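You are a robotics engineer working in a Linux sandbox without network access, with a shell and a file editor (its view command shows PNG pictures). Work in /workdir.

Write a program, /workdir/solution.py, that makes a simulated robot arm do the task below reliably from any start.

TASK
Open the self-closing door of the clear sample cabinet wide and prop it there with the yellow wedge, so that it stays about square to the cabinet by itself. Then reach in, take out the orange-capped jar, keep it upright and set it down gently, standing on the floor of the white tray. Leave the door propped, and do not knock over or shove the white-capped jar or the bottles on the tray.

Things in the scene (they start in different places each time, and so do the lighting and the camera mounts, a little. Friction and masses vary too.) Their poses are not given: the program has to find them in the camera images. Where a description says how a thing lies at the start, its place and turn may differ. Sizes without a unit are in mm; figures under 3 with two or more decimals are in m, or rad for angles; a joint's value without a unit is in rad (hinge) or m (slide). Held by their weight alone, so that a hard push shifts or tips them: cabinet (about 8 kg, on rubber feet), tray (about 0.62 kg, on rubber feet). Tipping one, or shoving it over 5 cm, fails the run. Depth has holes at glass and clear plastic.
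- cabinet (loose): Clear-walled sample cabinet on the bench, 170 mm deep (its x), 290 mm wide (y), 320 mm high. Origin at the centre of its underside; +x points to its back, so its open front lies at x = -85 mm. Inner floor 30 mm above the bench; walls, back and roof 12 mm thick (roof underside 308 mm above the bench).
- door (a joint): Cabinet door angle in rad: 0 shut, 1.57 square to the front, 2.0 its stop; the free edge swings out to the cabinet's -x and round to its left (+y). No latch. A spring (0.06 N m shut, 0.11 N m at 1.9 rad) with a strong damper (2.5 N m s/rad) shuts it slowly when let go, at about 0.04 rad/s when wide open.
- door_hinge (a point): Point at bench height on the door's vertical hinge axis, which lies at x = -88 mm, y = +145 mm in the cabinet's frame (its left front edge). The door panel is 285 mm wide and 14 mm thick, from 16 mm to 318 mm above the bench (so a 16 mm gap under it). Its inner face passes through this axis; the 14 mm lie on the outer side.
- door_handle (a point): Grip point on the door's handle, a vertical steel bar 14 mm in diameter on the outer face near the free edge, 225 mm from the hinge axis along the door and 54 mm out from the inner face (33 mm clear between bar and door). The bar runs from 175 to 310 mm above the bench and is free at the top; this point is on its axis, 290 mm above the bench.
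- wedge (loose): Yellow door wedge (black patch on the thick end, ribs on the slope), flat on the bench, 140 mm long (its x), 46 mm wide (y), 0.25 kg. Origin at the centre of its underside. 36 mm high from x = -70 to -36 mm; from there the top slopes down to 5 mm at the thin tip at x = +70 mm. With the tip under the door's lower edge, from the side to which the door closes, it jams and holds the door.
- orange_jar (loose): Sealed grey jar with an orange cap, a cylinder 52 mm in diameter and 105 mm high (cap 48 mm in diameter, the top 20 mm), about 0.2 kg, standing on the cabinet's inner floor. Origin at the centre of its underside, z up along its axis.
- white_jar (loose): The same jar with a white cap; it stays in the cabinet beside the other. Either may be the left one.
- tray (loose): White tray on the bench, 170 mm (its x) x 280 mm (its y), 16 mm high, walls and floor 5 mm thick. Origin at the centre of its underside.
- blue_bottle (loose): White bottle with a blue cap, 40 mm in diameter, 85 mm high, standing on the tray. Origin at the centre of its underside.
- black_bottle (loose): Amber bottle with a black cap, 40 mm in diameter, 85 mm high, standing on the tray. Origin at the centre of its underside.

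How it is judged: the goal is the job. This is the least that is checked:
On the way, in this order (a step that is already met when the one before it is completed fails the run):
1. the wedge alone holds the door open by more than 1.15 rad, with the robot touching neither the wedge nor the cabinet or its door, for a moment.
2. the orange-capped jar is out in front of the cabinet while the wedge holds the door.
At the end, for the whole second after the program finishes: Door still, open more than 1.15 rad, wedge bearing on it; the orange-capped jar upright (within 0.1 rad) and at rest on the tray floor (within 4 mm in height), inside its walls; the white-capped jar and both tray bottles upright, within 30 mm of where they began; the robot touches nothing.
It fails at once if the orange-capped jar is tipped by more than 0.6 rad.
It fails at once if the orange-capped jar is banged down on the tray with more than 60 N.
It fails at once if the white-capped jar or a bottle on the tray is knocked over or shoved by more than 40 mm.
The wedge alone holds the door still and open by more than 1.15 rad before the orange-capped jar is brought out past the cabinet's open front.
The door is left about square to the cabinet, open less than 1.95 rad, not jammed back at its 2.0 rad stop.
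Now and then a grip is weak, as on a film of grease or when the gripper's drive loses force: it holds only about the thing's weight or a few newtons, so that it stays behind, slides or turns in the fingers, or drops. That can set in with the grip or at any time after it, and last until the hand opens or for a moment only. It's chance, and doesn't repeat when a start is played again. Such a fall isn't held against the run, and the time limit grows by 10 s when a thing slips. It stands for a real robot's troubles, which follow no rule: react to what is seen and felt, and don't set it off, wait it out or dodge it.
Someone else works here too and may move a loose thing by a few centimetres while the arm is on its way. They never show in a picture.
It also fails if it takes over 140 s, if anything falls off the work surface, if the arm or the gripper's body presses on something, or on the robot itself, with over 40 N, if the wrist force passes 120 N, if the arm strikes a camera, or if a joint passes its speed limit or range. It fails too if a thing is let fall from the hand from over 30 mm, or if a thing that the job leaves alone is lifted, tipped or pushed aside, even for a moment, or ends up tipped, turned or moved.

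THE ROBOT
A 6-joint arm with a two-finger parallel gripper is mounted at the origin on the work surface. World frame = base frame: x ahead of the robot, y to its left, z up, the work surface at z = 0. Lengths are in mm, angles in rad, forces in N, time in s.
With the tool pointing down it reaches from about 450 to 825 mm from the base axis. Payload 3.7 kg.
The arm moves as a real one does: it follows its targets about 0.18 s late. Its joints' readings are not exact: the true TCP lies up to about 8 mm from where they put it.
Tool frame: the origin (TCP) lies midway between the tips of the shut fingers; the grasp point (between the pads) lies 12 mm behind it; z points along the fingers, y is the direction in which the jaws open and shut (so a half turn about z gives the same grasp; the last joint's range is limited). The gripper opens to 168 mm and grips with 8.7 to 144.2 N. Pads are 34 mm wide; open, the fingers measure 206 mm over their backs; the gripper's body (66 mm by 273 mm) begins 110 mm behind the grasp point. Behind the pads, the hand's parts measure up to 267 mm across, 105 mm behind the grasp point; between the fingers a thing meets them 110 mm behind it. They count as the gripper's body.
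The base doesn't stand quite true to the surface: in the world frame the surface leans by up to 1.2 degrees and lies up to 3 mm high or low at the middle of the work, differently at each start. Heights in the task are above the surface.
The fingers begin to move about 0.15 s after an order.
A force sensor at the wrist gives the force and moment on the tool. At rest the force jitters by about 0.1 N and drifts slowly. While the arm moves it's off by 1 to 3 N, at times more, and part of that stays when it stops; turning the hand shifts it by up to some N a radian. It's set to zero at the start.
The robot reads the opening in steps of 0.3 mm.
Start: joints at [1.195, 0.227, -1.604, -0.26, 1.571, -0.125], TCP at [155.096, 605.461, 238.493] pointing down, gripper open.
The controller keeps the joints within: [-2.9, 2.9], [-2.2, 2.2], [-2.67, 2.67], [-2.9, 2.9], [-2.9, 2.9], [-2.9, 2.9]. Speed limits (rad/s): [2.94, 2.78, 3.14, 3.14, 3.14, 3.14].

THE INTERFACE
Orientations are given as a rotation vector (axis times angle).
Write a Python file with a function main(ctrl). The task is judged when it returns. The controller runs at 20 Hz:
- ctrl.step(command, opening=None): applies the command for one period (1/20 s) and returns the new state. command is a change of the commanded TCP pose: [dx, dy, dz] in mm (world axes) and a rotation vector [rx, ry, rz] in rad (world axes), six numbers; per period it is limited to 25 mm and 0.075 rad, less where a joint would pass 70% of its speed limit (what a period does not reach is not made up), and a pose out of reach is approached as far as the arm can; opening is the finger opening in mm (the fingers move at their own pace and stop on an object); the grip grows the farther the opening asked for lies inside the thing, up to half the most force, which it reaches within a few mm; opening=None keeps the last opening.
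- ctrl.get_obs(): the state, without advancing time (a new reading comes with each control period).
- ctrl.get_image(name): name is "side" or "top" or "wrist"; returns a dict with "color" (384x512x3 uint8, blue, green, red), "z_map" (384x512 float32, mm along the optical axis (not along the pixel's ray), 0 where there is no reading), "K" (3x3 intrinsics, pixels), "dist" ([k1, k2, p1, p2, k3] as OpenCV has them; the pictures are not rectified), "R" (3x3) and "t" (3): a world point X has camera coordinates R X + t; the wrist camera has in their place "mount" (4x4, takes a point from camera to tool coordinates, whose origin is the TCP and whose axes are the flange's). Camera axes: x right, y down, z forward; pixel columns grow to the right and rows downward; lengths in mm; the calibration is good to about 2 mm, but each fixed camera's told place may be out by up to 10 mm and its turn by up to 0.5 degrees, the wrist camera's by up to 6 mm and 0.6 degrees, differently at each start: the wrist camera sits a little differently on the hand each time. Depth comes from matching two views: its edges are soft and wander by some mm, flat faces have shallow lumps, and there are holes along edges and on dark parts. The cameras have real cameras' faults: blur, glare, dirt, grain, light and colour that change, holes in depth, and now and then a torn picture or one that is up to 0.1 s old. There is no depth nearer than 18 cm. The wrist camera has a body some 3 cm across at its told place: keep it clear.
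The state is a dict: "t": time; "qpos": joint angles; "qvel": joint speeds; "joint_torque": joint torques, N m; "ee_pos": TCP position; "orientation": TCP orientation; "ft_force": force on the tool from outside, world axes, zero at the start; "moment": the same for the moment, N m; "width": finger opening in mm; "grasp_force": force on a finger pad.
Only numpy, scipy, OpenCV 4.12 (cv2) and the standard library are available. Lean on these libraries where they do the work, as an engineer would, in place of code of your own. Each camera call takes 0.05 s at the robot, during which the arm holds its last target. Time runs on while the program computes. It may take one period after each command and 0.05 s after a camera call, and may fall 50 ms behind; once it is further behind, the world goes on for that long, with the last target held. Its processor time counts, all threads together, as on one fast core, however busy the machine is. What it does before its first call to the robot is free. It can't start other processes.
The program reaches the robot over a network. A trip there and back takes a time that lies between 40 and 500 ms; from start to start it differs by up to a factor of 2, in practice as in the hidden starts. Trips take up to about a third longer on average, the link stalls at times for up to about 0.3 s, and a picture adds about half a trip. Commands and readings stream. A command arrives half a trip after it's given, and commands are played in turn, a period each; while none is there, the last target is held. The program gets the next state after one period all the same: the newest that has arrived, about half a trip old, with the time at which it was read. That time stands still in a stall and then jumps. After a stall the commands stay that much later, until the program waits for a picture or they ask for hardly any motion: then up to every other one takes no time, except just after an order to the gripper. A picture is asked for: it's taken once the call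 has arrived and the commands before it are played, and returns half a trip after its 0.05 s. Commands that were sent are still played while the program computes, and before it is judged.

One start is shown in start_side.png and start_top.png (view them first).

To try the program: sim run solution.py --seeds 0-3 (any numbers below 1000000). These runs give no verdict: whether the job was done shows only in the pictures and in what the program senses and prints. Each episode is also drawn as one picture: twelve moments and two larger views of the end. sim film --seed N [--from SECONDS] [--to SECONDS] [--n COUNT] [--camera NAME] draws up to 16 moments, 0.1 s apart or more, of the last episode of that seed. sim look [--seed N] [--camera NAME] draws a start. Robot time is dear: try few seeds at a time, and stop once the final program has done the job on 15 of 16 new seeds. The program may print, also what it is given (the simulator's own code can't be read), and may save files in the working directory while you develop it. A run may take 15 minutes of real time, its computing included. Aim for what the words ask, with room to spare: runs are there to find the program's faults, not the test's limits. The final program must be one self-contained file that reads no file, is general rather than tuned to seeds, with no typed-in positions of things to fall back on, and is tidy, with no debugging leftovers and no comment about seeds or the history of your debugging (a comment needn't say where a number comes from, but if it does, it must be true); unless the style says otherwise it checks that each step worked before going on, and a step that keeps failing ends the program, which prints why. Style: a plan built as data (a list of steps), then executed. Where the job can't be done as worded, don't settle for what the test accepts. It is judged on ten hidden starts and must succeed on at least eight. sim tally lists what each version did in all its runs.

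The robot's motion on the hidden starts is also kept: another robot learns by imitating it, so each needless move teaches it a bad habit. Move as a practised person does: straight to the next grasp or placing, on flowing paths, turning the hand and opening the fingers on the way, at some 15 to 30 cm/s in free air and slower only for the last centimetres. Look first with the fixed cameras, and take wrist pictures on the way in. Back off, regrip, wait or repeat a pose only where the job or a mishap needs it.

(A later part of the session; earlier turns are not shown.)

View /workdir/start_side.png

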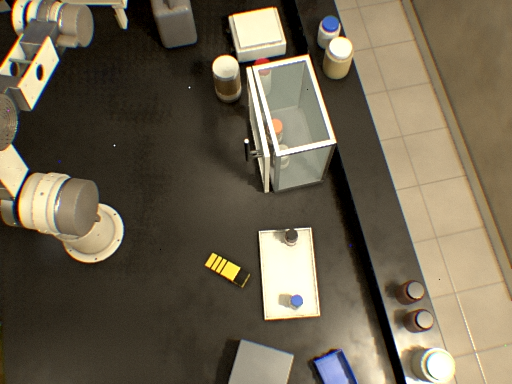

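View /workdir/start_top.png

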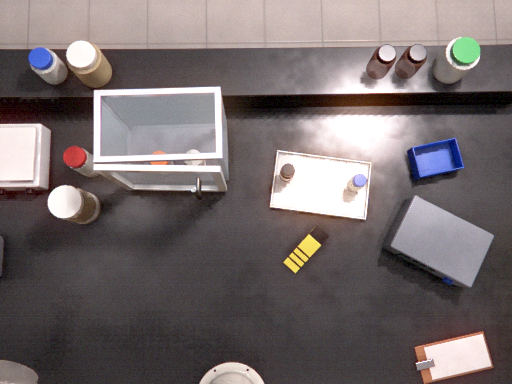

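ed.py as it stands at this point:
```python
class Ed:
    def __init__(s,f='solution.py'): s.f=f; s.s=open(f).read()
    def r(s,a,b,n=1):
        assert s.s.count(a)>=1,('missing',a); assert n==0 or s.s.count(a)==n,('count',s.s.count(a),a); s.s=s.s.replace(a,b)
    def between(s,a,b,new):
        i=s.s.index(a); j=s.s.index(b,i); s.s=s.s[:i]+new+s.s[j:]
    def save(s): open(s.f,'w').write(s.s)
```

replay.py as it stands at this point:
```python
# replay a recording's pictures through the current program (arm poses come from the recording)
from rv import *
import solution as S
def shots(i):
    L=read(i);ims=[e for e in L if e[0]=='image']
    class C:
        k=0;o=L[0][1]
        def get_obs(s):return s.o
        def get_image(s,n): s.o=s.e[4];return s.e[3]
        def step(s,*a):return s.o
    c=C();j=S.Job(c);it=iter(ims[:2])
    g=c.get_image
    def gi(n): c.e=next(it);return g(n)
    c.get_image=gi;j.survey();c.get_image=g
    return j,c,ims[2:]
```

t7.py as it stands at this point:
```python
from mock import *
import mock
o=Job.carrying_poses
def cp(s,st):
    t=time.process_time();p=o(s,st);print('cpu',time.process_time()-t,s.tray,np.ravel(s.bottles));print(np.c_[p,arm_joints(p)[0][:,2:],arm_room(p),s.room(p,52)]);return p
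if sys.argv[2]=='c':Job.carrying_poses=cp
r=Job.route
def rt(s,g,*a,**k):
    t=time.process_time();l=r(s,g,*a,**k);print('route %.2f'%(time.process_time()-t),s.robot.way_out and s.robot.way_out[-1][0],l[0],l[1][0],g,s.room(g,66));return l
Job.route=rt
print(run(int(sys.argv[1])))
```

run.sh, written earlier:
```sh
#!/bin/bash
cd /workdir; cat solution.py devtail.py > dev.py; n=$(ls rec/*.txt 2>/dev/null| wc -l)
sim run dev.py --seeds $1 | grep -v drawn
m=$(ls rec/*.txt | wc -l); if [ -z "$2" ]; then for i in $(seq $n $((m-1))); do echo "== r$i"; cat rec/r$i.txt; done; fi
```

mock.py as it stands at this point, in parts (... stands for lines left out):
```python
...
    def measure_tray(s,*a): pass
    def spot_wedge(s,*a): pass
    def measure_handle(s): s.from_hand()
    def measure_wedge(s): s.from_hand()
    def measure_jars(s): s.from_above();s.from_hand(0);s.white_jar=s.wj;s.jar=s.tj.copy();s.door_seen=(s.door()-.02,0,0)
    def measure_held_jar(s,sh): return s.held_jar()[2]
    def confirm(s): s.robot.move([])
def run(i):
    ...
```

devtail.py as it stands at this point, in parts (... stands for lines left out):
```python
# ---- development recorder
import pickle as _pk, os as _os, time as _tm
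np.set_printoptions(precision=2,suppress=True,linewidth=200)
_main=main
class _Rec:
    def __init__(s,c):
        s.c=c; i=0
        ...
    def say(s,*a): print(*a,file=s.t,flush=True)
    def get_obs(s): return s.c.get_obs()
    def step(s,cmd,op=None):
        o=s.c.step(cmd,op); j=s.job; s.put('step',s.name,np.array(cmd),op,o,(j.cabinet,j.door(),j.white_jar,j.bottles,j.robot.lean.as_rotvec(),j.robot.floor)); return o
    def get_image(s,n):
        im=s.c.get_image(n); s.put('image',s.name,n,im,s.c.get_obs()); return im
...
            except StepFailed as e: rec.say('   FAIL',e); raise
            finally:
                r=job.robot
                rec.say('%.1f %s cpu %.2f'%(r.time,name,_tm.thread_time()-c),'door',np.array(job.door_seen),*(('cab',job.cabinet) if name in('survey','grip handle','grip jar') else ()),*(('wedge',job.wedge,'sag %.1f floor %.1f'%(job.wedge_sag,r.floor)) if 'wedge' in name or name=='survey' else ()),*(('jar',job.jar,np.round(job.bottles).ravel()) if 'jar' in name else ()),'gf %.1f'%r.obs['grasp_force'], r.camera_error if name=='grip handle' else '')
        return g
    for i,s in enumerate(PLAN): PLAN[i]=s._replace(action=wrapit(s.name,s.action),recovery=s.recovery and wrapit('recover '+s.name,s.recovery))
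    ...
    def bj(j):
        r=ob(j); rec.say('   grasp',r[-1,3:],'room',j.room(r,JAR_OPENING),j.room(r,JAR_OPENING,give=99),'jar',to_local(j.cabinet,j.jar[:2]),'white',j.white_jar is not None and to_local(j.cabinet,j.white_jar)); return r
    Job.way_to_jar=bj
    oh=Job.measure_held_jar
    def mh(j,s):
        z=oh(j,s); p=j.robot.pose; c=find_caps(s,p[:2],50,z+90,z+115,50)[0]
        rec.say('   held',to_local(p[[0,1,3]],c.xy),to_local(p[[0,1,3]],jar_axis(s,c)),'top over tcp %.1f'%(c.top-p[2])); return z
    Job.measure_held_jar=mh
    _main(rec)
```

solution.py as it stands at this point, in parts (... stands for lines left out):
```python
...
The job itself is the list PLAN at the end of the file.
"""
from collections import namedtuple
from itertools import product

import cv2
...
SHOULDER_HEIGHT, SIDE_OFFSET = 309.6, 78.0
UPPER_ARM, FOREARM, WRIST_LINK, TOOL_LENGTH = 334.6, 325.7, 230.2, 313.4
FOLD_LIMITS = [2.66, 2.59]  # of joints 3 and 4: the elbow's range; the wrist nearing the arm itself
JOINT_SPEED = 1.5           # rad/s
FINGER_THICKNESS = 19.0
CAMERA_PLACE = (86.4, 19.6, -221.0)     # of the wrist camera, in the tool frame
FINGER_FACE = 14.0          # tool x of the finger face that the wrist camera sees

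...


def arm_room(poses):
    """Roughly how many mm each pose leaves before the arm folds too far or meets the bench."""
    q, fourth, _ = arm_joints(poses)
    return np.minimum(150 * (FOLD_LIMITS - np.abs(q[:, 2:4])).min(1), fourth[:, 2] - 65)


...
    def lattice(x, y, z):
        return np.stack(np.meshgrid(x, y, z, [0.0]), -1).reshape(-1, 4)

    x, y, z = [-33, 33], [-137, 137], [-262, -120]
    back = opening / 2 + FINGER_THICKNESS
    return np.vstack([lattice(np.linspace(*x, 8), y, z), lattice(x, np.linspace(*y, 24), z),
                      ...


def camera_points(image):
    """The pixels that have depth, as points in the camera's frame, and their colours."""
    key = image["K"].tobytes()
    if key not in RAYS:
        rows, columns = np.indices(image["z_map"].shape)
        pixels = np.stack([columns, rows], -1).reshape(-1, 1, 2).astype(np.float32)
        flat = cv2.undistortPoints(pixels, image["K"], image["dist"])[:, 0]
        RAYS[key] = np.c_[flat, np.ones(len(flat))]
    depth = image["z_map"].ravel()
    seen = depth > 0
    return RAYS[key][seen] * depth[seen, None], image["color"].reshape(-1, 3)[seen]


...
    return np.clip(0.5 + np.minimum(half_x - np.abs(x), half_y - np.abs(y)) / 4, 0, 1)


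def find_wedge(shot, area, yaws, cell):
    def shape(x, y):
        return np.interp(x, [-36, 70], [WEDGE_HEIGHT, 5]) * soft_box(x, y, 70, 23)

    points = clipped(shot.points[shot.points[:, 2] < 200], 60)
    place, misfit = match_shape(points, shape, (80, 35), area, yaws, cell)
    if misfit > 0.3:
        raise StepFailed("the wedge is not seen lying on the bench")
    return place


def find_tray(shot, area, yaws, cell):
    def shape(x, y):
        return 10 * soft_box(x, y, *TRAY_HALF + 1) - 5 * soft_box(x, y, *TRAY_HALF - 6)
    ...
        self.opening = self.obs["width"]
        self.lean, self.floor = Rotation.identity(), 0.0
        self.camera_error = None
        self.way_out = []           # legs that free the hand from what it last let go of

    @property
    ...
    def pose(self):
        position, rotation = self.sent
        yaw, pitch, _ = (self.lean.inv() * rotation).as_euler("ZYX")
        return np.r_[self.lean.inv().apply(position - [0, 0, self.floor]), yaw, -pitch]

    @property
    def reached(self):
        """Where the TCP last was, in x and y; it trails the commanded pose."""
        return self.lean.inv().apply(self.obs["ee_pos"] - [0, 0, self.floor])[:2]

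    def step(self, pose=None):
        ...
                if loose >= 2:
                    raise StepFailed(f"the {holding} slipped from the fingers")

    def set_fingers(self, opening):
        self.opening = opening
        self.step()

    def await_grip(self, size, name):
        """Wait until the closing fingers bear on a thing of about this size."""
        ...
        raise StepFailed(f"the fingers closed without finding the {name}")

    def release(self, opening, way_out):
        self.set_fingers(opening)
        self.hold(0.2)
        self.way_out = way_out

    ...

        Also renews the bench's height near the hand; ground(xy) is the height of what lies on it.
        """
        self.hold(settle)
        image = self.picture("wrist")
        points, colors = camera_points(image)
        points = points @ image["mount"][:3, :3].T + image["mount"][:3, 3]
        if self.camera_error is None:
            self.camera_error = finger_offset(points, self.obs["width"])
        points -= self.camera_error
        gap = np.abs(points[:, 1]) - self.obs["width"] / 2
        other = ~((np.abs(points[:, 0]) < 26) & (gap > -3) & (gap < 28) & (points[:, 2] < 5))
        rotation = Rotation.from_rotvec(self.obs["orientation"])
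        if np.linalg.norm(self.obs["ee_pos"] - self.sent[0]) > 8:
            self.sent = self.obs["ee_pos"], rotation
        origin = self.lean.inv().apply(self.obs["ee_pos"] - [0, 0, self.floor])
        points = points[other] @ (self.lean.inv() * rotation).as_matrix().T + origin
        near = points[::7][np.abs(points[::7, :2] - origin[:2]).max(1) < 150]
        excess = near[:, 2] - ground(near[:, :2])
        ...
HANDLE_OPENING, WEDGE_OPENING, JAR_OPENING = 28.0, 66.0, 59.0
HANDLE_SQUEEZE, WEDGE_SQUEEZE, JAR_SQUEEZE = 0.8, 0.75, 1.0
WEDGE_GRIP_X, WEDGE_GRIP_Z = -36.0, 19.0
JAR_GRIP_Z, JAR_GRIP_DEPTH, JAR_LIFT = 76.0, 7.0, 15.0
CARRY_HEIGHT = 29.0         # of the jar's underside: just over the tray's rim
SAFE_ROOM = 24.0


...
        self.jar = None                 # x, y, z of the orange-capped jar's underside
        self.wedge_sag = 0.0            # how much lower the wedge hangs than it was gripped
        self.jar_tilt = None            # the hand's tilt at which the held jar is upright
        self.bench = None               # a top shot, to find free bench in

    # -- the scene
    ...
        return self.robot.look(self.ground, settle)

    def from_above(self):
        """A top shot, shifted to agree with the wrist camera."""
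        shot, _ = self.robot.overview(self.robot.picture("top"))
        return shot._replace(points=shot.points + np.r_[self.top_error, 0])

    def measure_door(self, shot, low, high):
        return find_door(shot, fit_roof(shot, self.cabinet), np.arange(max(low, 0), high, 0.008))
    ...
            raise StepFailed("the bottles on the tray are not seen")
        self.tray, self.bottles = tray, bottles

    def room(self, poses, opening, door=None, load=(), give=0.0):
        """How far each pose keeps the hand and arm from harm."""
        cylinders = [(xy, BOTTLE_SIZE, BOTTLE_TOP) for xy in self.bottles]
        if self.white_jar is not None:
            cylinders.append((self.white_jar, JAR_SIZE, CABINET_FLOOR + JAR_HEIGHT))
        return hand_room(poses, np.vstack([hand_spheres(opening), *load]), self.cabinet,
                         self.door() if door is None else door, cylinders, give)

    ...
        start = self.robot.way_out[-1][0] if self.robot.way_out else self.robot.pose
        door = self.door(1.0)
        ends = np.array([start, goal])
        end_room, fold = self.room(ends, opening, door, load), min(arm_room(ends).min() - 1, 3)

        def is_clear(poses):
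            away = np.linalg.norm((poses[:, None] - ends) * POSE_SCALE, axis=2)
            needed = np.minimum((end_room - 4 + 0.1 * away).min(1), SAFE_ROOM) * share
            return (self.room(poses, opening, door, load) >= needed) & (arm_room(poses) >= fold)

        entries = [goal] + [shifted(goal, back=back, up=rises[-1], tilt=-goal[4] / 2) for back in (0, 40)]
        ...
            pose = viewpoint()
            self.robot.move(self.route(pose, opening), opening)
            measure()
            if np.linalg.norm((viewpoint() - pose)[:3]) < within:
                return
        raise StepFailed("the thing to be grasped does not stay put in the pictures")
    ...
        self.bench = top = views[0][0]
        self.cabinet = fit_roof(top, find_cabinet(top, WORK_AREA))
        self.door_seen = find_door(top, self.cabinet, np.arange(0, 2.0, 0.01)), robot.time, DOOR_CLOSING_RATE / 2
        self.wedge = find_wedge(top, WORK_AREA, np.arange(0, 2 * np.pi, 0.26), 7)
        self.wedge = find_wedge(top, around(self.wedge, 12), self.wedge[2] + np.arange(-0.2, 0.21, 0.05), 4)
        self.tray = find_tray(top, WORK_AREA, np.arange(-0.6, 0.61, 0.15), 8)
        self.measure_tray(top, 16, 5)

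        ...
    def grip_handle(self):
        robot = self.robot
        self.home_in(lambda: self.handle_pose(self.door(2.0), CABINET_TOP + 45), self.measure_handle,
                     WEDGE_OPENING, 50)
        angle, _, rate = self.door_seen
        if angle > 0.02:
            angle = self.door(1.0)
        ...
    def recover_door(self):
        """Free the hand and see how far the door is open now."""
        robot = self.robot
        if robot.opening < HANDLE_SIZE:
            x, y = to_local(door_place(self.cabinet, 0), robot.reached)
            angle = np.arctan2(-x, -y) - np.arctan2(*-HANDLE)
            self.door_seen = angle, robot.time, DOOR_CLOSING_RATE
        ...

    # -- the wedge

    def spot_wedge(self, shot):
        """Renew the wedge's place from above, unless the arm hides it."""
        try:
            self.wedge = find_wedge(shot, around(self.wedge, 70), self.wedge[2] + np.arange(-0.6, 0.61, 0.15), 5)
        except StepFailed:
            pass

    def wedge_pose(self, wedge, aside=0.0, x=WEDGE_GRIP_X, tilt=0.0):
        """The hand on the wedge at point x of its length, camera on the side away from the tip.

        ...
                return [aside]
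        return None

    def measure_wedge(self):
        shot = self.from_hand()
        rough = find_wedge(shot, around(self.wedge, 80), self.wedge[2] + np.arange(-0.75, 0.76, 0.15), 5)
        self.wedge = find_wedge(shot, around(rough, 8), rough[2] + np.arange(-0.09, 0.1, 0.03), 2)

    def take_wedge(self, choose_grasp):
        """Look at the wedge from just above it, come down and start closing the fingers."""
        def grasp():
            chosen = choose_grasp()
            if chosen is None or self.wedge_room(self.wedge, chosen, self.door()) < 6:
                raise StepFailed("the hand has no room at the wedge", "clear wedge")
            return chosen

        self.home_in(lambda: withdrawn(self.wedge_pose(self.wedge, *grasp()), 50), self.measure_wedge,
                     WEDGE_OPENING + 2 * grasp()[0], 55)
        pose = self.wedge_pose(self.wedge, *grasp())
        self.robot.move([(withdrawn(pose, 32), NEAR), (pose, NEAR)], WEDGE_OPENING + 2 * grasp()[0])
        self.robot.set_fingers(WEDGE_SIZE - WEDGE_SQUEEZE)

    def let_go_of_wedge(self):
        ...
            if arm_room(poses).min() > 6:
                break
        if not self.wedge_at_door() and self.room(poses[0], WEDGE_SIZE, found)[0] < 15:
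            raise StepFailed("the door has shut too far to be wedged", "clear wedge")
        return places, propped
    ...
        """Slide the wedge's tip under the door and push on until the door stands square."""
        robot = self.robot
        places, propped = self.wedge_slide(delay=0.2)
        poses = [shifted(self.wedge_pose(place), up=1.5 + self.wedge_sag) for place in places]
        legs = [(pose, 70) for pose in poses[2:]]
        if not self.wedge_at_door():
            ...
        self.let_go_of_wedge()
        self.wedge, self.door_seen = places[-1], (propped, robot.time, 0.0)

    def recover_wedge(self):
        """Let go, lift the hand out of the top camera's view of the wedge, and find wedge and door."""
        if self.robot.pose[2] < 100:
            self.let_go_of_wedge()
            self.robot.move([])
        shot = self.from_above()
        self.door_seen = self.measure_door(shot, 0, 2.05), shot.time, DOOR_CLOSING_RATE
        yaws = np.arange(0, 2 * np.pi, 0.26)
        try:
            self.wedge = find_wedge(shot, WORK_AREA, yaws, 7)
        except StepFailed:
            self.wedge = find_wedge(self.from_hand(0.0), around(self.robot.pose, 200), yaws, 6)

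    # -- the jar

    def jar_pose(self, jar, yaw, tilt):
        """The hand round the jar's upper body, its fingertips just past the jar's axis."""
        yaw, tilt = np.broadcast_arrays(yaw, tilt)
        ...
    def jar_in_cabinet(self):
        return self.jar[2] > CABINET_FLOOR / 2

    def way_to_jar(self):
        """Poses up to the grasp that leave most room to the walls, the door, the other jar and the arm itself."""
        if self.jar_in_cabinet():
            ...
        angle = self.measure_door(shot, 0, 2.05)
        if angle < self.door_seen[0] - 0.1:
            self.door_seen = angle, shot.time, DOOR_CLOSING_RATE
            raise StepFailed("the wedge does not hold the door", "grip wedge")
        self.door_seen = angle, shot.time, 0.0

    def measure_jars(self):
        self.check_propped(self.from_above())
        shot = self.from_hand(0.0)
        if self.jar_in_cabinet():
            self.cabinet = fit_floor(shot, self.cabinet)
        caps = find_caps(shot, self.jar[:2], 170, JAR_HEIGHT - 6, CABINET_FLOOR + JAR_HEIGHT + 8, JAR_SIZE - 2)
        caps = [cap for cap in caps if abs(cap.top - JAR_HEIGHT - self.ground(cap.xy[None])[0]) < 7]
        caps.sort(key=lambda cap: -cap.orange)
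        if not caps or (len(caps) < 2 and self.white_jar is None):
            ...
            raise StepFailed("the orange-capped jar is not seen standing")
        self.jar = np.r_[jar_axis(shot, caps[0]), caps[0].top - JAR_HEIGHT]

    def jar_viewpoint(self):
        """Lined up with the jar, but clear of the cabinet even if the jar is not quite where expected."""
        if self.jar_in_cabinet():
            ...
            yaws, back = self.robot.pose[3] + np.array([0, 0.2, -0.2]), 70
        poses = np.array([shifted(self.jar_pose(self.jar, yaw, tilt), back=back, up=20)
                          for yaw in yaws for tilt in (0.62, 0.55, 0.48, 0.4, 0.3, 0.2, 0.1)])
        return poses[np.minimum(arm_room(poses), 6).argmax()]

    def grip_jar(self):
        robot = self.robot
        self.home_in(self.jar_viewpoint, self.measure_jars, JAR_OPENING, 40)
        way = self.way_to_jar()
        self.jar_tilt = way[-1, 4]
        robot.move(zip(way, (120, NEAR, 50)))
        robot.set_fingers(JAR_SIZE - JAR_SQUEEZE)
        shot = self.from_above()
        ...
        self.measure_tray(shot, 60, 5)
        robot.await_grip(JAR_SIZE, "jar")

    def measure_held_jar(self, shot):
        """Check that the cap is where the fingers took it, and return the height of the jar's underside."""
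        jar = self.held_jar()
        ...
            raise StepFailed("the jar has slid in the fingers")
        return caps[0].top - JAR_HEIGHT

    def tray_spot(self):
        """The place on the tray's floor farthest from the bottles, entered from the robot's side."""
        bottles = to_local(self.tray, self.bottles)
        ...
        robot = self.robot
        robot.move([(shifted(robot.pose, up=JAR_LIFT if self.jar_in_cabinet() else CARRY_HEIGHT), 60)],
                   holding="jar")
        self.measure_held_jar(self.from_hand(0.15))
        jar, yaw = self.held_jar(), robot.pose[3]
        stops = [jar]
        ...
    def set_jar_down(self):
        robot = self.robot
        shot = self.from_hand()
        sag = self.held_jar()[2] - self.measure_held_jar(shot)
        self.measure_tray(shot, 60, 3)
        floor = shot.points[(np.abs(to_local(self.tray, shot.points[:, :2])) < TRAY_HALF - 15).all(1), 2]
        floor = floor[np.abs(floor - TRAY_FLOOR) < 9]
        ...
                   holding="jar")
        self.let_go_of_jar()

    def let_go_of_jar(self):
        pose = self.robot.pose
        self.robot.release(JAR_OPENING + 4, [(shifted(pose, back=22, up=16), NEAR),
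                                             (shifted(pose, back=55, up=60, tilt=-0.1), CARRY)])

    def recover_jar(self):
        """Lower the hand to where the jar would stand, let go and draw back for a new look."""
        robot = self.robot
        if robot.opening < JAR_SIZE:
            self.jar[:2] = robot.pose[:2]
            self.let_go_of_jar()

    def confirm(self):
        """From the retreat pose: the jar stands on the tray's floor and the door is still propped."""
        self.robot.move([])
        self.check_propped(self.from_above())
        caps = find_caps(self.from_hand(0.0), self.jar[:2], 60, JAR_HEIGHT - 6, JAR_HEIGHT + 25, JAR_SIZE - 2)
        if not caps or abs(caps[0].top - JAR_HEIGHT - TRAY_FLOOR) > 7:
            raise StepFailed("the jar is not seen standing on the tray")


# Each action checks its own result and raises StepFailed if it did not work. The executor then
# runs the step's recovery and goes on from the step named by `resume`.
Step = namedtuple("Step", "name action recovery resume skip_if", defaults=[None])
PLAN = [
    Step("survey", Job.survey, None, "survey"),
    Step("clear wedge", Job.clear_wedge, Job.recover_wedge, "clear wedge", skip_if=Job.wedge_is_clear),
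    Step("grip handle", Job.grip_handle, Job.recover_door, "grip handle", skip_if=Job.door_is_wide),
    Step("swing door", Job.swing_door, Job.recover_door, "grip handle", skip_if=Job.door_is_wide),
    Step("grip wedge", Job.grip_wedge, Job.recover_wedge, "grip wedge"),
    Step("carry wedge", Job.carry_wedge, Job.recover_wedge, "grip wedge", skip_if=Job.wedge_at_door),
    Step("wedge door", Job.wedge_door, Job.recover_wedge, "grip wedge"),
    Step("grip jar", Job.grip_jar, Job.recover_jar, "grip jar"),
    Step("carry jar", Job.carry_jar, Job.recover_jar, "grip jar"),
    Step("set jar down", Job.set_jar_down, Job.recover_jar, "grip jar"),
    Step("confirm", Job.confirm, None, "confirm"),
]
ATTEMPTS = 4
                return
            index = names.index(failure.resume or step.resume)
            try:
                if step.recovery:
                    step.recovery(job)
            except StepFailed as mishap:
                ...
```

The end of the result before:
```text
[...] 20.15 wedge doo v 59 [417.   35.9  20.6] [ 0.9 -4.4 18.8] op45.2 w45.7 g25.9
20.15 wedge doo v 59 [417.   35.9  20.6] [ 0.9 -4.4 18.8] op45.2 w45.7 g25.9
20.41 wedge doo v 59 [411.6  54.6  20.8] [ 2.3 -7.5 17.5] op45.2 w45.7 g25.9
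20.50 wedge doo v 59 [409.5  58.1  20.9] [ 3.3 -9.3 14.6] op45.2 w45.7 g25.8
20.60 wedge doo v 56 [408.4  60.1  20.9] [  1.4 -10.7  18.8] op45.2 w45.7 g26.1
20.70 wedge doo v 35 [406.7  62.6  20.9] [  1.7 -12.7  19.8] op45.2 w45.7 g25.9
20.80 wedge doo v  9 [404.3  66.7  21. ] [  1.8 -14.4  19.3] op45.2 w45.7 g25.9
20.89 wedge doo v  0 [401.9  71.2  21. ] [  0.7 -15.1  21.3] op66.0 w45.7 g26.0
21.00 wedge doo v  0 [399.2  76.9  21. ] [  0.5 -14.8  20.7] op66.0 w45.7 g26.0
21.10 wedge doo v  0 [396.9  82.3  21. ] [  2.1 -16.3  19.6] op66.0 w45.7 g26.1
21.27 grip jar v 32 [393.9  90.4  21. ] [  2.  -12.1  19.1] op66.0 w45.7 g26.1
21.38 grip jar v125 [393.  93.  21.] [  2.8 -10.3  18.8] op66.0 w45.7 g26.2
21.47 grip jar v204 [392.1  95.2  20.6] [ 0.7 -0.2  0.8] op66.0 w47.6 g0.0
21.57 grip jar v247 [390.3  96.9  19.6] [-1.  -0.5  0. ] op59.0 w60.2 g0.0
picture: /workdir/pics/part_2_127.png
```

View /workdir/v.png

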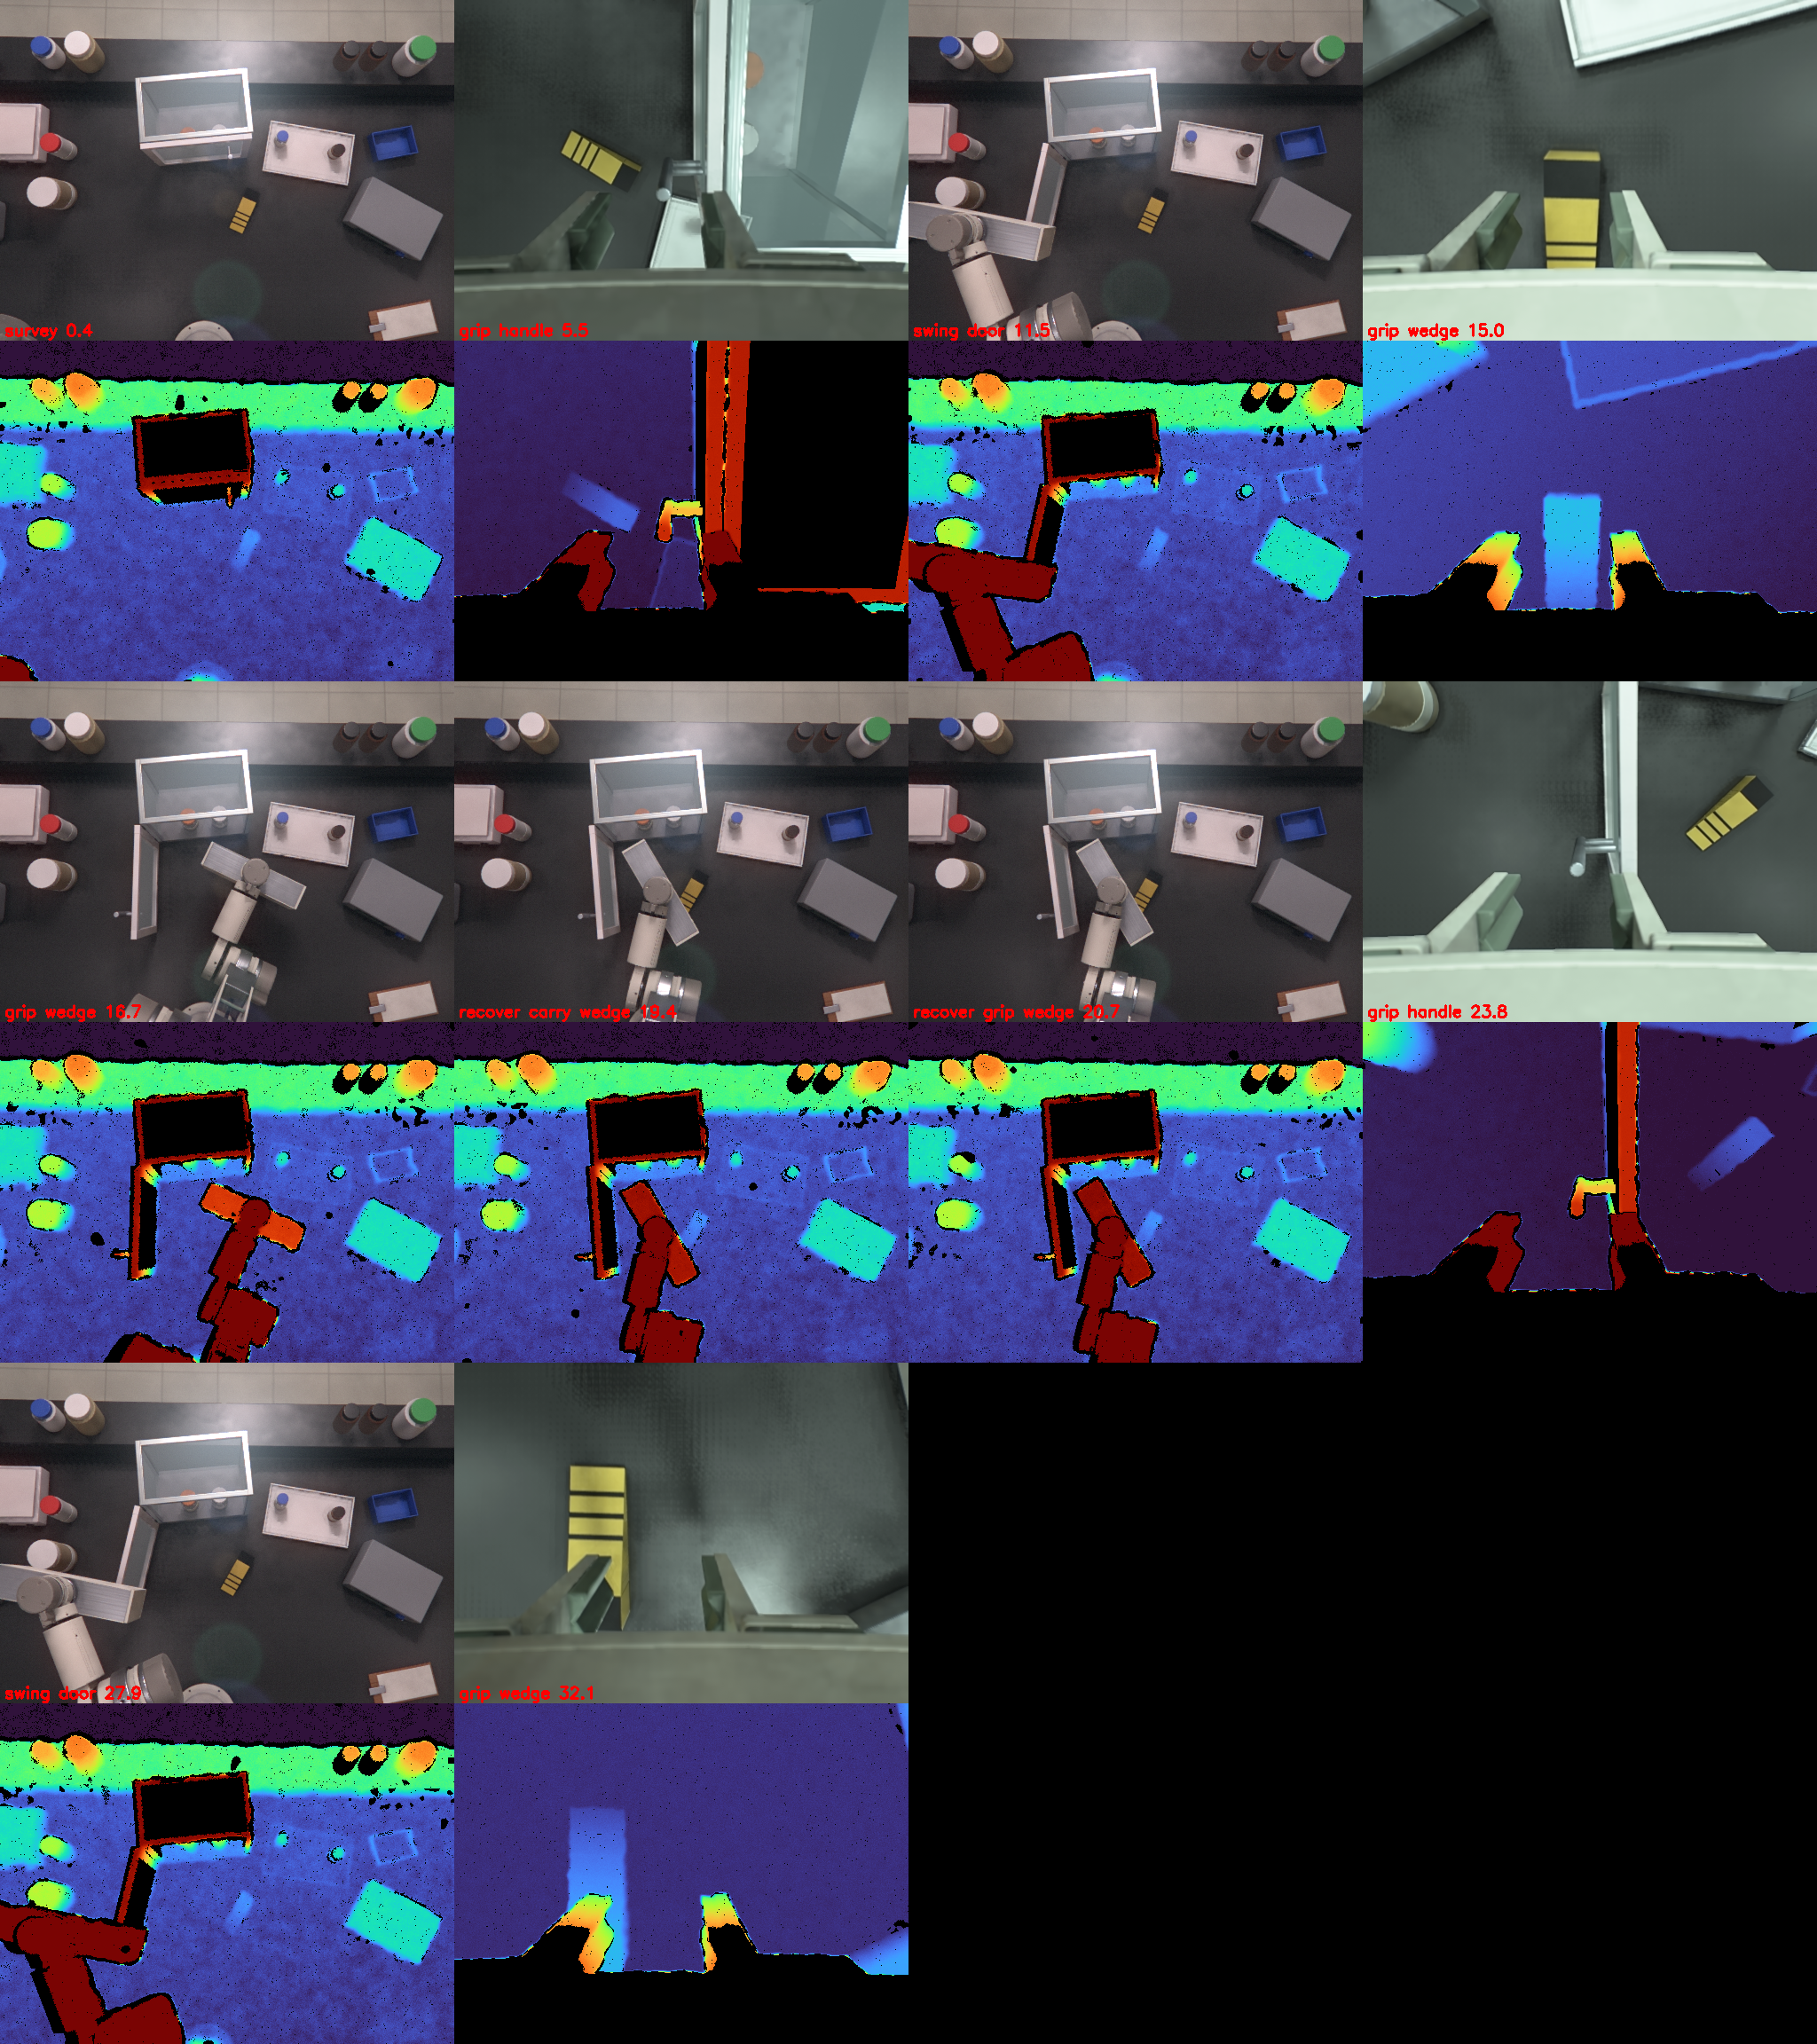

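```bash
cd /workdir; python3 - <<'E'
from ed import Ed
e=Ed()
e.r('''    """The pixels that have depth, as points in the camera's frame, and their colours."""''','''    """The pixels that have depth, as points in the camera's frame, and their colours.

    Pixels right beside something much nearer are left out: their depth is smeared.
    """''')
e.r('''    depth = image["z_map"].ravel()
    seen = depth > 0
''','''    nearest = cv2.erode(np.where(image["z_map"] > 0, image["z_map"], np.inf), np.ones((7, 7)))
    depth = image["z_map"].ravel()
    seen = (depth > 0) & (depth < nearest.ravel() + 0.1 * depth)
''')
e.save()
E
cat > t9.py <<'E'
from replay import *
om=S.match_shape;log=[]
def ms(*a):
    r=om(*a);log.append(r[1]);return r
S.match_shape=ms
for i in range(3,17):
  j,c,ims=shots(i);sv=np.round(log,2);log.clear();out=[]
  for e in ims:
    c.e=e
    if e[2]=='wrist':
        s=j.from_hand(0);p=j.robot.lean.inv().apply(e[4]['ee_pos']-[0,0,j.robot.floor]);yaw=Rot.from_rotvec(e[4]['orientation']).as_euler('ZYX')[0]
        if e[1] in('grip wedge','clear wedge'):
            w=S.find_wedge(s,S.around(p,90),np.arange(0,6.28,.2),5);w=S.find_wedge(s,S.around(w,8),w[2]+np.arange(-.12,.13,.03),2)
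            try:S.find_wedge(s,S.around(p,90),w[2]+np.pi+np.arange(-.4,.4,.2),5)
            except S.StepFailed:pass
            l=S.to_local(w,s.points[:,:2]);out.append((np.round(log,2).tolist(),'top %.1f'%np.median(s.points[(np.abs(l-[-53,0])<12).all(1),2]),'qv %.3f'%np.abs(e[4]['qvel']).max()));log.clear()
        if e[1]=='carry wedge':
            l=S.to_local(np.r_[p[:2],yaw],s.points[:,:2]);md=lambda x,y:np.median(s.points[(np.abs(l-[x,y])<8).all(1),2]).round(1)
            out.append(('carry tcp %.1f'%p[2],md(20,0),md(-30,0),'bench',md(90,0),md(20,90),md(20,-90)))
  print(i,sv,*out)
E
python3 t9.py 2>&1 | sed 's/np.float64//g'
```

```text
3 [0.29 0.12 0.08 0.47 0.56] ([0.08, 0.04, 0.25], 'top 36.2', 'qv 0.008') ([0.07, 0.03, 0.23], 'top 36.7', 'qv 0.007')
4 [0.31 0.11 0.08 0.51 0.56] ([0.04, 0.01, 0.21], 'top 35.9', 'qv 0.006')
5 [0.21 0.17 0.15 0.51 0.57] ([0.06, 0.05, 0.2], 'top 36.3', 'qv 0.009')
6 [0.24 0.09 0.08 0.44 0.52] ([0.09, 0.04, 0.24], 'top 36.4', 'qv 0.009')
7 [0.38 0.14 0.09 0.49 0.54] ([0.08, 0.03, 0.21], 'top 36.6', 'qv 0.008')
8 [0.35 0.1  0.09 0.48 0.52] ([0.06, 0.03, 0.23], 'top 36.3', 'qv 0.006')
9 [0.27 0.06 0.07 0.49 0.51] ([0.05, 0.03, 0.29], 'top 36.1', 'qv 0.008')
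10 [0.31 0.1  0.09 0.41 0.44] ([0.08, 0.05, 0.23], 'top 37.7', 'qv 0.007')
11 [0.33 0.09 0.09 0.47 0.49] ([0.07, 0.03, 0.21], 'top 36.3', 'qv 0.008')
12 [0.35 0.08 0.08 0.45 0.5 ] ([0.08, 0.04, 0.23], 'top 37.0', 'qv 0.007')
13 [0.35 0.08 0.08 0.45 0.5 ] ([0.07, 0.05, 0.25], 'top 37.0', 'qv 0.007') ('carry tcp 36.0', (50.5), (43.0), 'bench', (-0.5), (-0.3), (1.7))
14 [0.23 0.14 0.1  0.39 0.48] ([0.08, 0.03, 0.24], 'top 35.9', 'qv 0.008') ([0.18, 0.11, 0.23], 'top 35.1', 'qv 0.007')
15 [0.17 0.11 0.07 0.49 0.55] ([0.09, 0.04, 0.24], 'top 37.0', 'qv 0.004') ('carry tcp 34.3', (49.1), (41.3), 'bench', (-0.4), (0.0), (1.4))
16 [0.18 0.15 0.11 0.4  0.49] ([0.08, 0.06, 0.28], 'top 37.0', 'qv 0.012') ([0.07, 0.03, 0.23], 'top 36.1', 'qv 0.011') ('carry tcp 37.8', (50.6), (43.8), 'bench', (-0.2), (-0.4), (1.3))
```

```bash
cd /workdir; python3 - <<'E'
from ed import Ed
e=Ed()
e.r("def find_wedge(shot, area, yaws, cell):","def find_wedge(shot, area, yaws, cell, worst=0.3):")
e.r("if misfit > 0.3:","if misfit > worst:")
e.r('''def find_tray(''','''def pin_wedge(shot, area, yaws, cell):
    """A rough search for the wedge, then a fine one that has to fit well."""
    rough = find_wedge(shot, area, yaws, 7)
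    return find_wedge(shot, around(rough, 12), rough[2] + np.linspace(-0.16, 0.16, 11), cell, 0.1 + 0.03 * cell)


def find_tray(''')
e.r("SAFE_ROOM = 24.0","ALL_YAWS = np.arange(0, 2 * np.pi, 0.26)\nSAFE_ROOM = 24.0")
e.r("""        self.wedge = find_wedge(top, WORK_AREA, np.arange(0, 2 * np.pi, 0.26), 7)
        self.wedge = find_wedge(top, around(self.wedge, 12), self.wedge[2] + np.arange(-0.2, 0.21, 0.05), 4)
""","""        self.wedge = pin_wedge(top, WORK_AREA, ALL_YAWS, 4)
""")
e.between("    def spot_wedge(","    def wedge_pose",'''    def spot_wedge(self, shot):
        """Renew the wedge's place from above, unless the arm hides it."""
        with suppress(StepFailed):
            self.wedge = pin_wedge(shot, WORK_AREA, ALL_YAWS, 4)

''')
e.r("from itertools","from contextlib import suppress\nfrom itertools")
e.between("    def measure_wedge(","    def take_wedge",'''    def measure_wedge(self):
        self.close_up = self.from_hand()
        self.wedge = pin_wedge(self.close_up, around(self.wedge, 90), ALL_YAWS, 2)

''')
e.r("        self.bench = None  ","        self.close_up = None            # the last wrist shot of the wedge\n        self.bench = None  ")
e.r("""        pose = self.wedge_pose(self.wedge, *grasp())
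        self.robot.move([(withdrawn(pose, 32), NEAR), (pose, NEAR)], WEDGE_OPENING + 2 * grasp()[0])
""","""        pose, opening = self.wedge_pose(self.wedge, *grasp()), WEDGE_OPENING + 2 * grasp()[0]
        x, y = np.abs(to_local(pose[[0, 1, 3]], self.close_up.points[:, :2])).T
        under_fingers = (x < 17) & (np.abs(y - (opening + FINGER_THICKNESS) / 2) < FINGER_THICKNESS / 2)
        if (self.close_up.points[under_fingers, 2] > pose[2] + 3).sum() > 80:
            raise StepFailed("something lies where the fingers would come down")
        self.robot.move([(withdrawn(pose, 32), NEAR), (pose, NEAR)], opening)
""")
e.r("np.linalg.norm((viewpoint() - pose)[:3]) < within","np.linalg.norm((viewpoint() - pose) * POSE_SCALE) < within")
e.r("WEDGE_OPENING + 2 * grasp()[0], 55)","WEDGE_OPENING + 2 * grasp()[0], 80)")
e.r("WEDGE_OPENING, 50)\n        angle, _, rate","WEDGE_OPENING, 60)\n        angle, _, _")
e.r("self.measure_jars, JAR_OPENING, 40)","self.measure_jars, JAR_OPENING, 50)")
e.r("up=1.5 + self.wedge_sag","up=3 + self.wedge_sag")
e.between("    def recover_wedge(","    # -- the jar",'''    def recover_wedge(self):
        """Let go, lift the hand and find the door and the wedge again."""
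        robot, yaw = self.robot, self.wedge[2]
        if robot.is_closed:
            yaw = robot.pose[3] + np.pi
            self.let_go_of_wedge()
        shot = self.from_above()
        self.door_seen = self.measure_door(shot, 0, 2.05), shot.time, DOOR_CLOSING_RATE
        yaws = yaw + np.arange(-1.3, 1.31, 0.26)
        try:
            self.wedge = pin_wedge(shot, around(robot.pose, 300), yaws, 4)
        except StepFailed:
            robot.move([])
            self.wedge = pin_wedge(self.from_hand(), around(robot.pose, 200), yaws, 2)

''')
e.r("        self.way_out = []           #","        self.is_closed = False      # whether the fingers were last ordered to grip\n        self.way_out = []           #")
e.r('''    def set_fingers(self, opening):
        self.opening = opening
        self.step()
''','''    def close(self, opening):
        self.opening, self.is_closed = opening, True
        self.step()
''')
e.r("        self.set_fingers(opening)\n        self.hold(0.2)","        self.opening, self.is_closed = opening, False\n        self.hold(0.25)")
e.r("set_fingers(","close(",0)
e.r("if robot.opening < HANDLE_SIZE:","if robot.is_closed:")
e.r("robot.reached)","robot.reached[:2])");e.r('''"""Where the TCP last was, in x and y; it trails''','''"""Where the TCP last was; it trails''');e.r("self.floor])[:2]","self.floor])")
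e.r("        origin = self.lean.inv().apply(self.obs[\"ee_pos\"] - [0, 0, self.floor])\n","        origin = self.reached\n")
e.r('''        if np.linalg.norm(self.obs["ee_pos"] - self.sent[0]) > 8:''','''        if np.linalg.norm(self.obs["ee_pos"] - self.sent[0]) > 8 or (rotation * self.sent[1].inv()).magnitude() > 0.04:''')
e.r("""        self.hold(settle)
        image = self.picture("wrist")
""","""        self.hold(settle)
        for _ in range(3):
            image = self.picture("wrist")
            if np.abs(self.obs["qvel"]).max() < 0.04:
                break
""")
e.r('''        """A top shot, shifted to agree with the wrist camera."""
        shot, _ = self.robot.overview(self.robot.picture("top"))
        return shot._replace(points=shot.points + np.r_[self.top_error, 0])
''','''        """A top shot without the gripper's body, shifted to agree with the wrist camera."""
        shot, _ = self.robot.overview(self.robot.picture("top"))
        points, pose = shot.points + np.r_[self.top_error, 0], self.robot.pose
        in_tool = (points - pose[:3]) @ hand_rotation(pose).as_matrix()
        other = box_distance(in_tool, *BODY_BOX) > 14
        return Shot(points[other], shot.colors[other], shot.time)
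''')
e.r("FINGER_THICKNESS = 19.0\n","BODY_BOX = ((-33, -137, -262), (33, 137, -120))     # the gripper's body in the tool frame\nFINGER_THICKNESS = 19.0\n")
e.r("x, y, z = [-33, 33], [-137, 137], [-262, -120]","x, y, z = np.transpose(BODY_BOX)")
e.r("    return np.minimum(150 * (FOLD_LIMITS - np.abs(q[:, 2:4])).min(1), fourth[:, 2] - 65)","""    roll = wrap(np.atleast_2d(poses)[:, 3] - q[:, 0])
    spare = np.minimum((FOLD_LIMITS - np.abs(q[:, 2:4])).min(1), ROLL_LIMIT - np.abs(roll))
    return np.minimum(150 * spare, fourth[:, 2] - 65)""")
e.r("JOINT_SPEED =","ROLL_LIMIT = 2.8            # of the last joint\nJOINT_SPEED =")
e.r("before the arm folds too far or meets","before a joint turns too far or the arm meets")
# the orange jar as an obstacle on free routes
e.r("load=(), give=0.0):","load=(), give=0.0, with_jar=False):")
e.r("        return hand_room(poses,","        if with_jar:\n            cylinders.append((self.jar[:2], JAR_SIZE, self.jar[2] + JAR_HEIGHT))\n        return hand_room(poses,")
e.r("end_room, fold = self.room(ends, opening, door, load), min(arm_room(ends).min() - 1, 3)","end_room = self.room(ends, opening, door, load, with_jar=True)\n        fold = min(arm_room(ends).min() - 1, 3)")
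e.r("            return (self.room(poses, opening, door, load) >= needed) & (arm_room(poses) >= fold)","""            clear = arm_room(poses) >= fold - 6 * (1 - share)
            if clear.any():
                clear[clear] = self.room(poses[clear], opening, door, load, with_jar=True) >= needed[clear]
            return clear""")
e.r("= 76.0, 7.0, 15.0","= 76.0, 7.0, 12.0")
# jar checks and recovery
e.between("    def measure_held_jar(","    def tray_spot",'''    def measure_held_jar(self, shot, most_sag):
        """Check that the cap is still about where the fingers took it, and note how far it has sunk."""
        top = self.held_jar() + [0, 0, JAR_HEIGHT]
        caps = find_caps(shot, top[:2], 50, top[2] - 25, top[2] + 10, JAR_SIZE - 2)
        self.jar_sag = top[2] - caps[0].top if caps else JAR_HEIGHT
        if self.jar_sag > most_sag:
            raise StepFailed("the jar has slid in the fingers")

''')
e.r("self.measure_held_jar(self.from_hand(0.15))","self.measure_held_jar(self.from_hand(0.15), 4)")
e.r("        sag = self.held_jar()[2] - self.measure_held_jar(shot)\n","        self.measure_held_jar(shot, 12)\n        sag = self.jar_sag\n")
e.r("        self.jar_tilt = way[-1, 4]\n","        self.jar_tilt, self.jar_sag = way[-1, 4], 0.0\n")
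e.r("        self.close_up = None ","        self.jar_sag = 0.0\n        self.close_up = None ")
e.r("        way = self.way_to_jar()\n","        if self.jar_on_tray():\n            return\n        way = self.way_to_jar()\n")
e.r('''    def way_to_jar(''','''    def jar_on_tray(self):
        return (np.abs(to_local(self.tray, self.jar[:2])) < TRAY_HALF - JAR_SIZE / 2).all()

    def hand_is_empty(self):
        return not self.robot.is_closed

    def way_to_jar(''')
e.between("    def let_go_of_jar(","    def confirm",'''    def let_go_of_jar(self):
        pose = self.robot.pose
        self.robot.release(JAR_OPENING + 3, [(shifted(pose, back=24, up=10, tilt=-0.05), NEAR),
                                             (shifted(pose, back=58, up=36, tilt=-0.16), CARRY)])

    def recover_jar(self):
        """Stand the jar down if it is still in the fingers, let go and see where it is."""
        robot = self.robot
        if not robot.is_closed:
            return
        lost_at = robot.reached[:2]
        robot.hold(0.3)
        jar = self.held_jar()
        ground = self.ground(jar[None, :2])[0]
        gap = jar[2] - self.jar_sag - ground
        if robot.obs["grasp_force"] > 2:
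            lost_at = jar[:2]
            if gap > 1:
                robot.move([(shifted(robot.pose, up=-gap), 40)])
        self.let_go_of_jar()
        self.jar = np.r_[lost_at, self.ground(lost_at[None])]
        for cap in self.jar_caps(self.from_above(), 4):
            if self.white_jar is None or np.linalg.norm(cap.xy - self.white_jar) > JAR_SIZE / 2:
                self.jar = np.r_[cap.xy, self.ground(cap.xy[None])]
                break

''')
e.r('''    def measure_jars(self):''','''    def jar_caps(self, shot, cell):
        """The caps of the jars that stand near where the orange-capped one is expected, nearest first."""
        caps = find_caps(shot, self.jar[:2], 170, JAR_HEIGHT - 6, CABINET_FLOOR + JAR_HEIGHT + 8, JAR_SIZE - 2, cell)
        return [cap for cap in caps if abs(cap.top - JAR_HEIGHT - self.ground(cap.xy[None])[0]) < 7]

    def measure_jars(self):''')
e.between("        caps = find_caps(shot, self.jar[:2], 170, JAR_HEIGHT - 6, CABINET_FLOOR + JAR_HEIGHT + 8, JAR_SIZE - 2)\n","    def jar_viewpoint",'''        caps = self.jar_caps(shot, 2)
        if len(caps) > 1:
            oranges = sorted(caps, key=lambda cap: -cap.orange)
            if oranges[0].orange - oranges[1].orange > 0.03:
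                caps = oranges
            self.white_jar = jar_axis(shot, caps[1])
        elif not caps or self.white_jar is None or np.linalg.norm(caps[0].xy - self.white_jar) < JAR_SIZE / 2:
            raise StepFailed("the jars are not both seen standing")
        self.jar = np.r_[jar_axis(shot, caps[0]), caps[0].top - JAR_HEIGHT]

''')
e.r("        return poses[np.minimum(arm_room(poses), 6).argmax()]","        return poses[np.minimum(np.minimum(4 * arm_room(poses), self.room(poses, JAR_OPENING) + 6), 24).argmax()]")
e.r('''    Step("carry jar", Job.carry_jar, Job.recover_jar, "grip jar"),
    Step("set jar down", Job.set_jar_down, Job.recover_jar, "grip jar"),
    Step("confirm", Job.confirm, None, "confirm"),''','''    Step("carry jar", Job.carry_jar, Job.recover_jar, "grip jar", skip_if=Job.hand_is_empty),
    Step("set jar down", Job.set_jar_down, Job.recover_jar, "grip jar", skip_if=Job.hand_is_empty),
    Step("confirm", Job.confirm, None, "grip jar"),''')
e.r("                if step.recovery:","                if step.recovery and (job.robot.is_closed or not failure.resume):")
e.save()
e=Ed('mock.py');e.r("def measure_held_jar(s,sh): return s.held_jar()[2]","def measure_held_jar(s,*a): pass");e.r("def measure_wedge(s): s.from_hand()","def measure_wedge(s): s.close_up=s.from_hand()");e.save()
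e=Ed('devtail.py')
e.between("    oh=Job.measure_held_jar","    _main(rec)","")
e.r("('jar',job.jar,","('jar',job.jar,'sag %.1f'%job.jar_sag,")
e.r("        o=s.c.step(cmd,op);","""        s.n[s.name]=s.n.get(s.name,0)+1
        if FAULT and not s.done and s.name==FAULT[0] and s.n[s.name]>=FAULT[1]: s.on=True; s.done=True; s.say('   INJECT',s.c.get_obs()['t'])
        if s.on and not s.job.robot.is_closed: s.on=False
        if s.on: op=FAULT[2]
        o=s.c.step(cmd,op);""")
e.r("s.name=''","s.name=''; s.n={}; s.on=s.done=False")
e.r("_main=main","_main=main\nFAULT=None")
e.save()
E
sed -i 's/cat solution.py devtail.py > dev.py;/cat solution.py devtail.py > dev.py; [ -n "$FAULT" ] \&\& echo "FAULT=$FAULT" >> dev.py;/' run.sh
export OMP_NUM_THREADS=1; python3 mock.py 130 200 | grep -vE "^[0-9]+  t[0-9]+ carry jar"; python3 t7.py 142 r;python3 t7.py 193 r
```

```text
The wedge lies too close to the shut door to be shifted; opening the door first.
The wedge lies too close to the shut door to be shifted; opening the door first.
132  t37 clr 
      cab [698.39 204.49  -0.13] wedge [ 402.06 -198.93    3.2 ] jars [-35.68 -55.94 -26.68  31.7 ]
      cab [678.04 200.47   0.  ] wedge [465.06 -86.6    3.36] jars [-23.71  37.66 -25.81 -53.72]
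162  t39 clr 
164  t39 clr confirm r6@38.2 F0
      cab [656.6   79.32  -0.03] wedge [436.44 -55.99   3.59] jars [-25.53  36.09 -30.92 -50.32]
165 FAIL grip wedge: the hand has no room at the wedge;  t43 clr 
      cab [681.15 122.59   0.07] wedge [522.81 -92.19   3.01] jars [-37.99  35.55 -17.17 -56.1 ]
      cab [662.72 190.     0.02] wedge [440.28 -90.15   3.5 ] jars [-17.53 -50.68 -20.58  32.04]
175  t37 clr 
181  t37 clr 
      cab [665.83 114.66  -0.04] wedge [ 427.03 -321.21    2.04] jars [-19.14  31.83 -24.2  -53.07]
      cab [713.27 164.68  -0.1 ] wedge [494.84 -92.83   3.73] jars [-35.47 -56.24 -24.38  35.26]
193  t36 clr clear wedge r3@2.8 F0
      cab [683.88  59.11   0.05] wedge [445.16 -94.85   3.07] jars [-32.41  34.5  -19.34 -56.86]
196  t37 clr 
      cab [702.31 170.21  -0.11] wedge [ 438.01 -256.39    3.03] jars [-31.92 -56.63 -28.57  31.54]
199  t37 clr 
route 0.04 [] (array([312.79, 325.7 , 301.5 ,   1.46,  -0.  ]), 280.0) [510.59 -53.6  365.     1.59   0.  ] [510.59 -53.6  365.     1.59   0.  ] [45.83]
route 0.03 [346.42 165.22 350.    -0.25  -0.  ] (array([365.31, -73.92, 209.5 ,  -0.38,   0.  ]), 280.0) [ 384.19 -313.07   69.     -0.51    0.  ] [ 384.19 -313.07   69.     -0.51    0.  ] [131.96]
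route 0.03 [ 384.19 -313.07   43.     -0.51    0.  ] (array([ 400.81, -143.93,   38.  ,   -0.98,    0.  ]), 200.0) [417.43  25.2   33.    -1.44   0.  ] [417.43  25.2   33.    -1.44   0.  ] [17.44]
route 0.37 [398.52 107.81  60.    -1.59   0.  ] (array([403.41,  31.11, 175.08,  -1.3 ,   0.06]), 140.0) [498.09   0.99 320.3   -0.14   0.31] [537.69  -4.66 120.3   -0.14   0.62] [19.93]
142  t33 
route 0.06 [] (array([257.03, 329.73, 194.75,   1.04,  -0.  ]), 280.0) [463.12 -96.1   65.    -0.07   0.  ] [463.12 -96.1   65.    -0.07   0.  ] [33.94]
route 0.03 [ 423.12 -116.1    60.     -0.07    0.  ] (array([513.92, -44.15, 336.25,   0.27,   0.  ]), 280.0) [546.31 -28.3  365.     1.62   0.  ] [546.31 -28.3  365.     1.62   0.  ] [45.28]
route 0.05 [374.97 188.89 350.    -0.24  -0.  ] (array([391.5 ,  62.33, 279.75,  -0.2 ,   0.  ]), 280.0) [ 441.08 -117.34   69.     -0.07    0.  ] [ 441.08 -117.34   69.     -0.07    0.  ] [77.43]
route 0.03 [ 441.08 -117.34   43.     -0.07    0.  ] (array([423.3 , -34.82,  38.  ,  -0.76,   0.  ]), 200.0) [405.52  47.7   33.    -1.45   0.  ] [405.52  47.7   33.    -1.45   0.  ] [56.13]
route 0.09 [391.27 155.71  60.    -1.7    0.  ] (array([478.77, -39.19,  90.15,  -0.68,   0.31]), 280.0) [566.26  65.92 120.3    0.33   0.62] [566.26  65.92 120.3    0.33   0.62] [31.24]
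193  t36 clr clear wedge r3@2.8 F0
      cab [683.88  59.11   0.05] wedge [445.16 -94.85   3.07] jars [-32.41  34.5  -19.34 -56.86]
```

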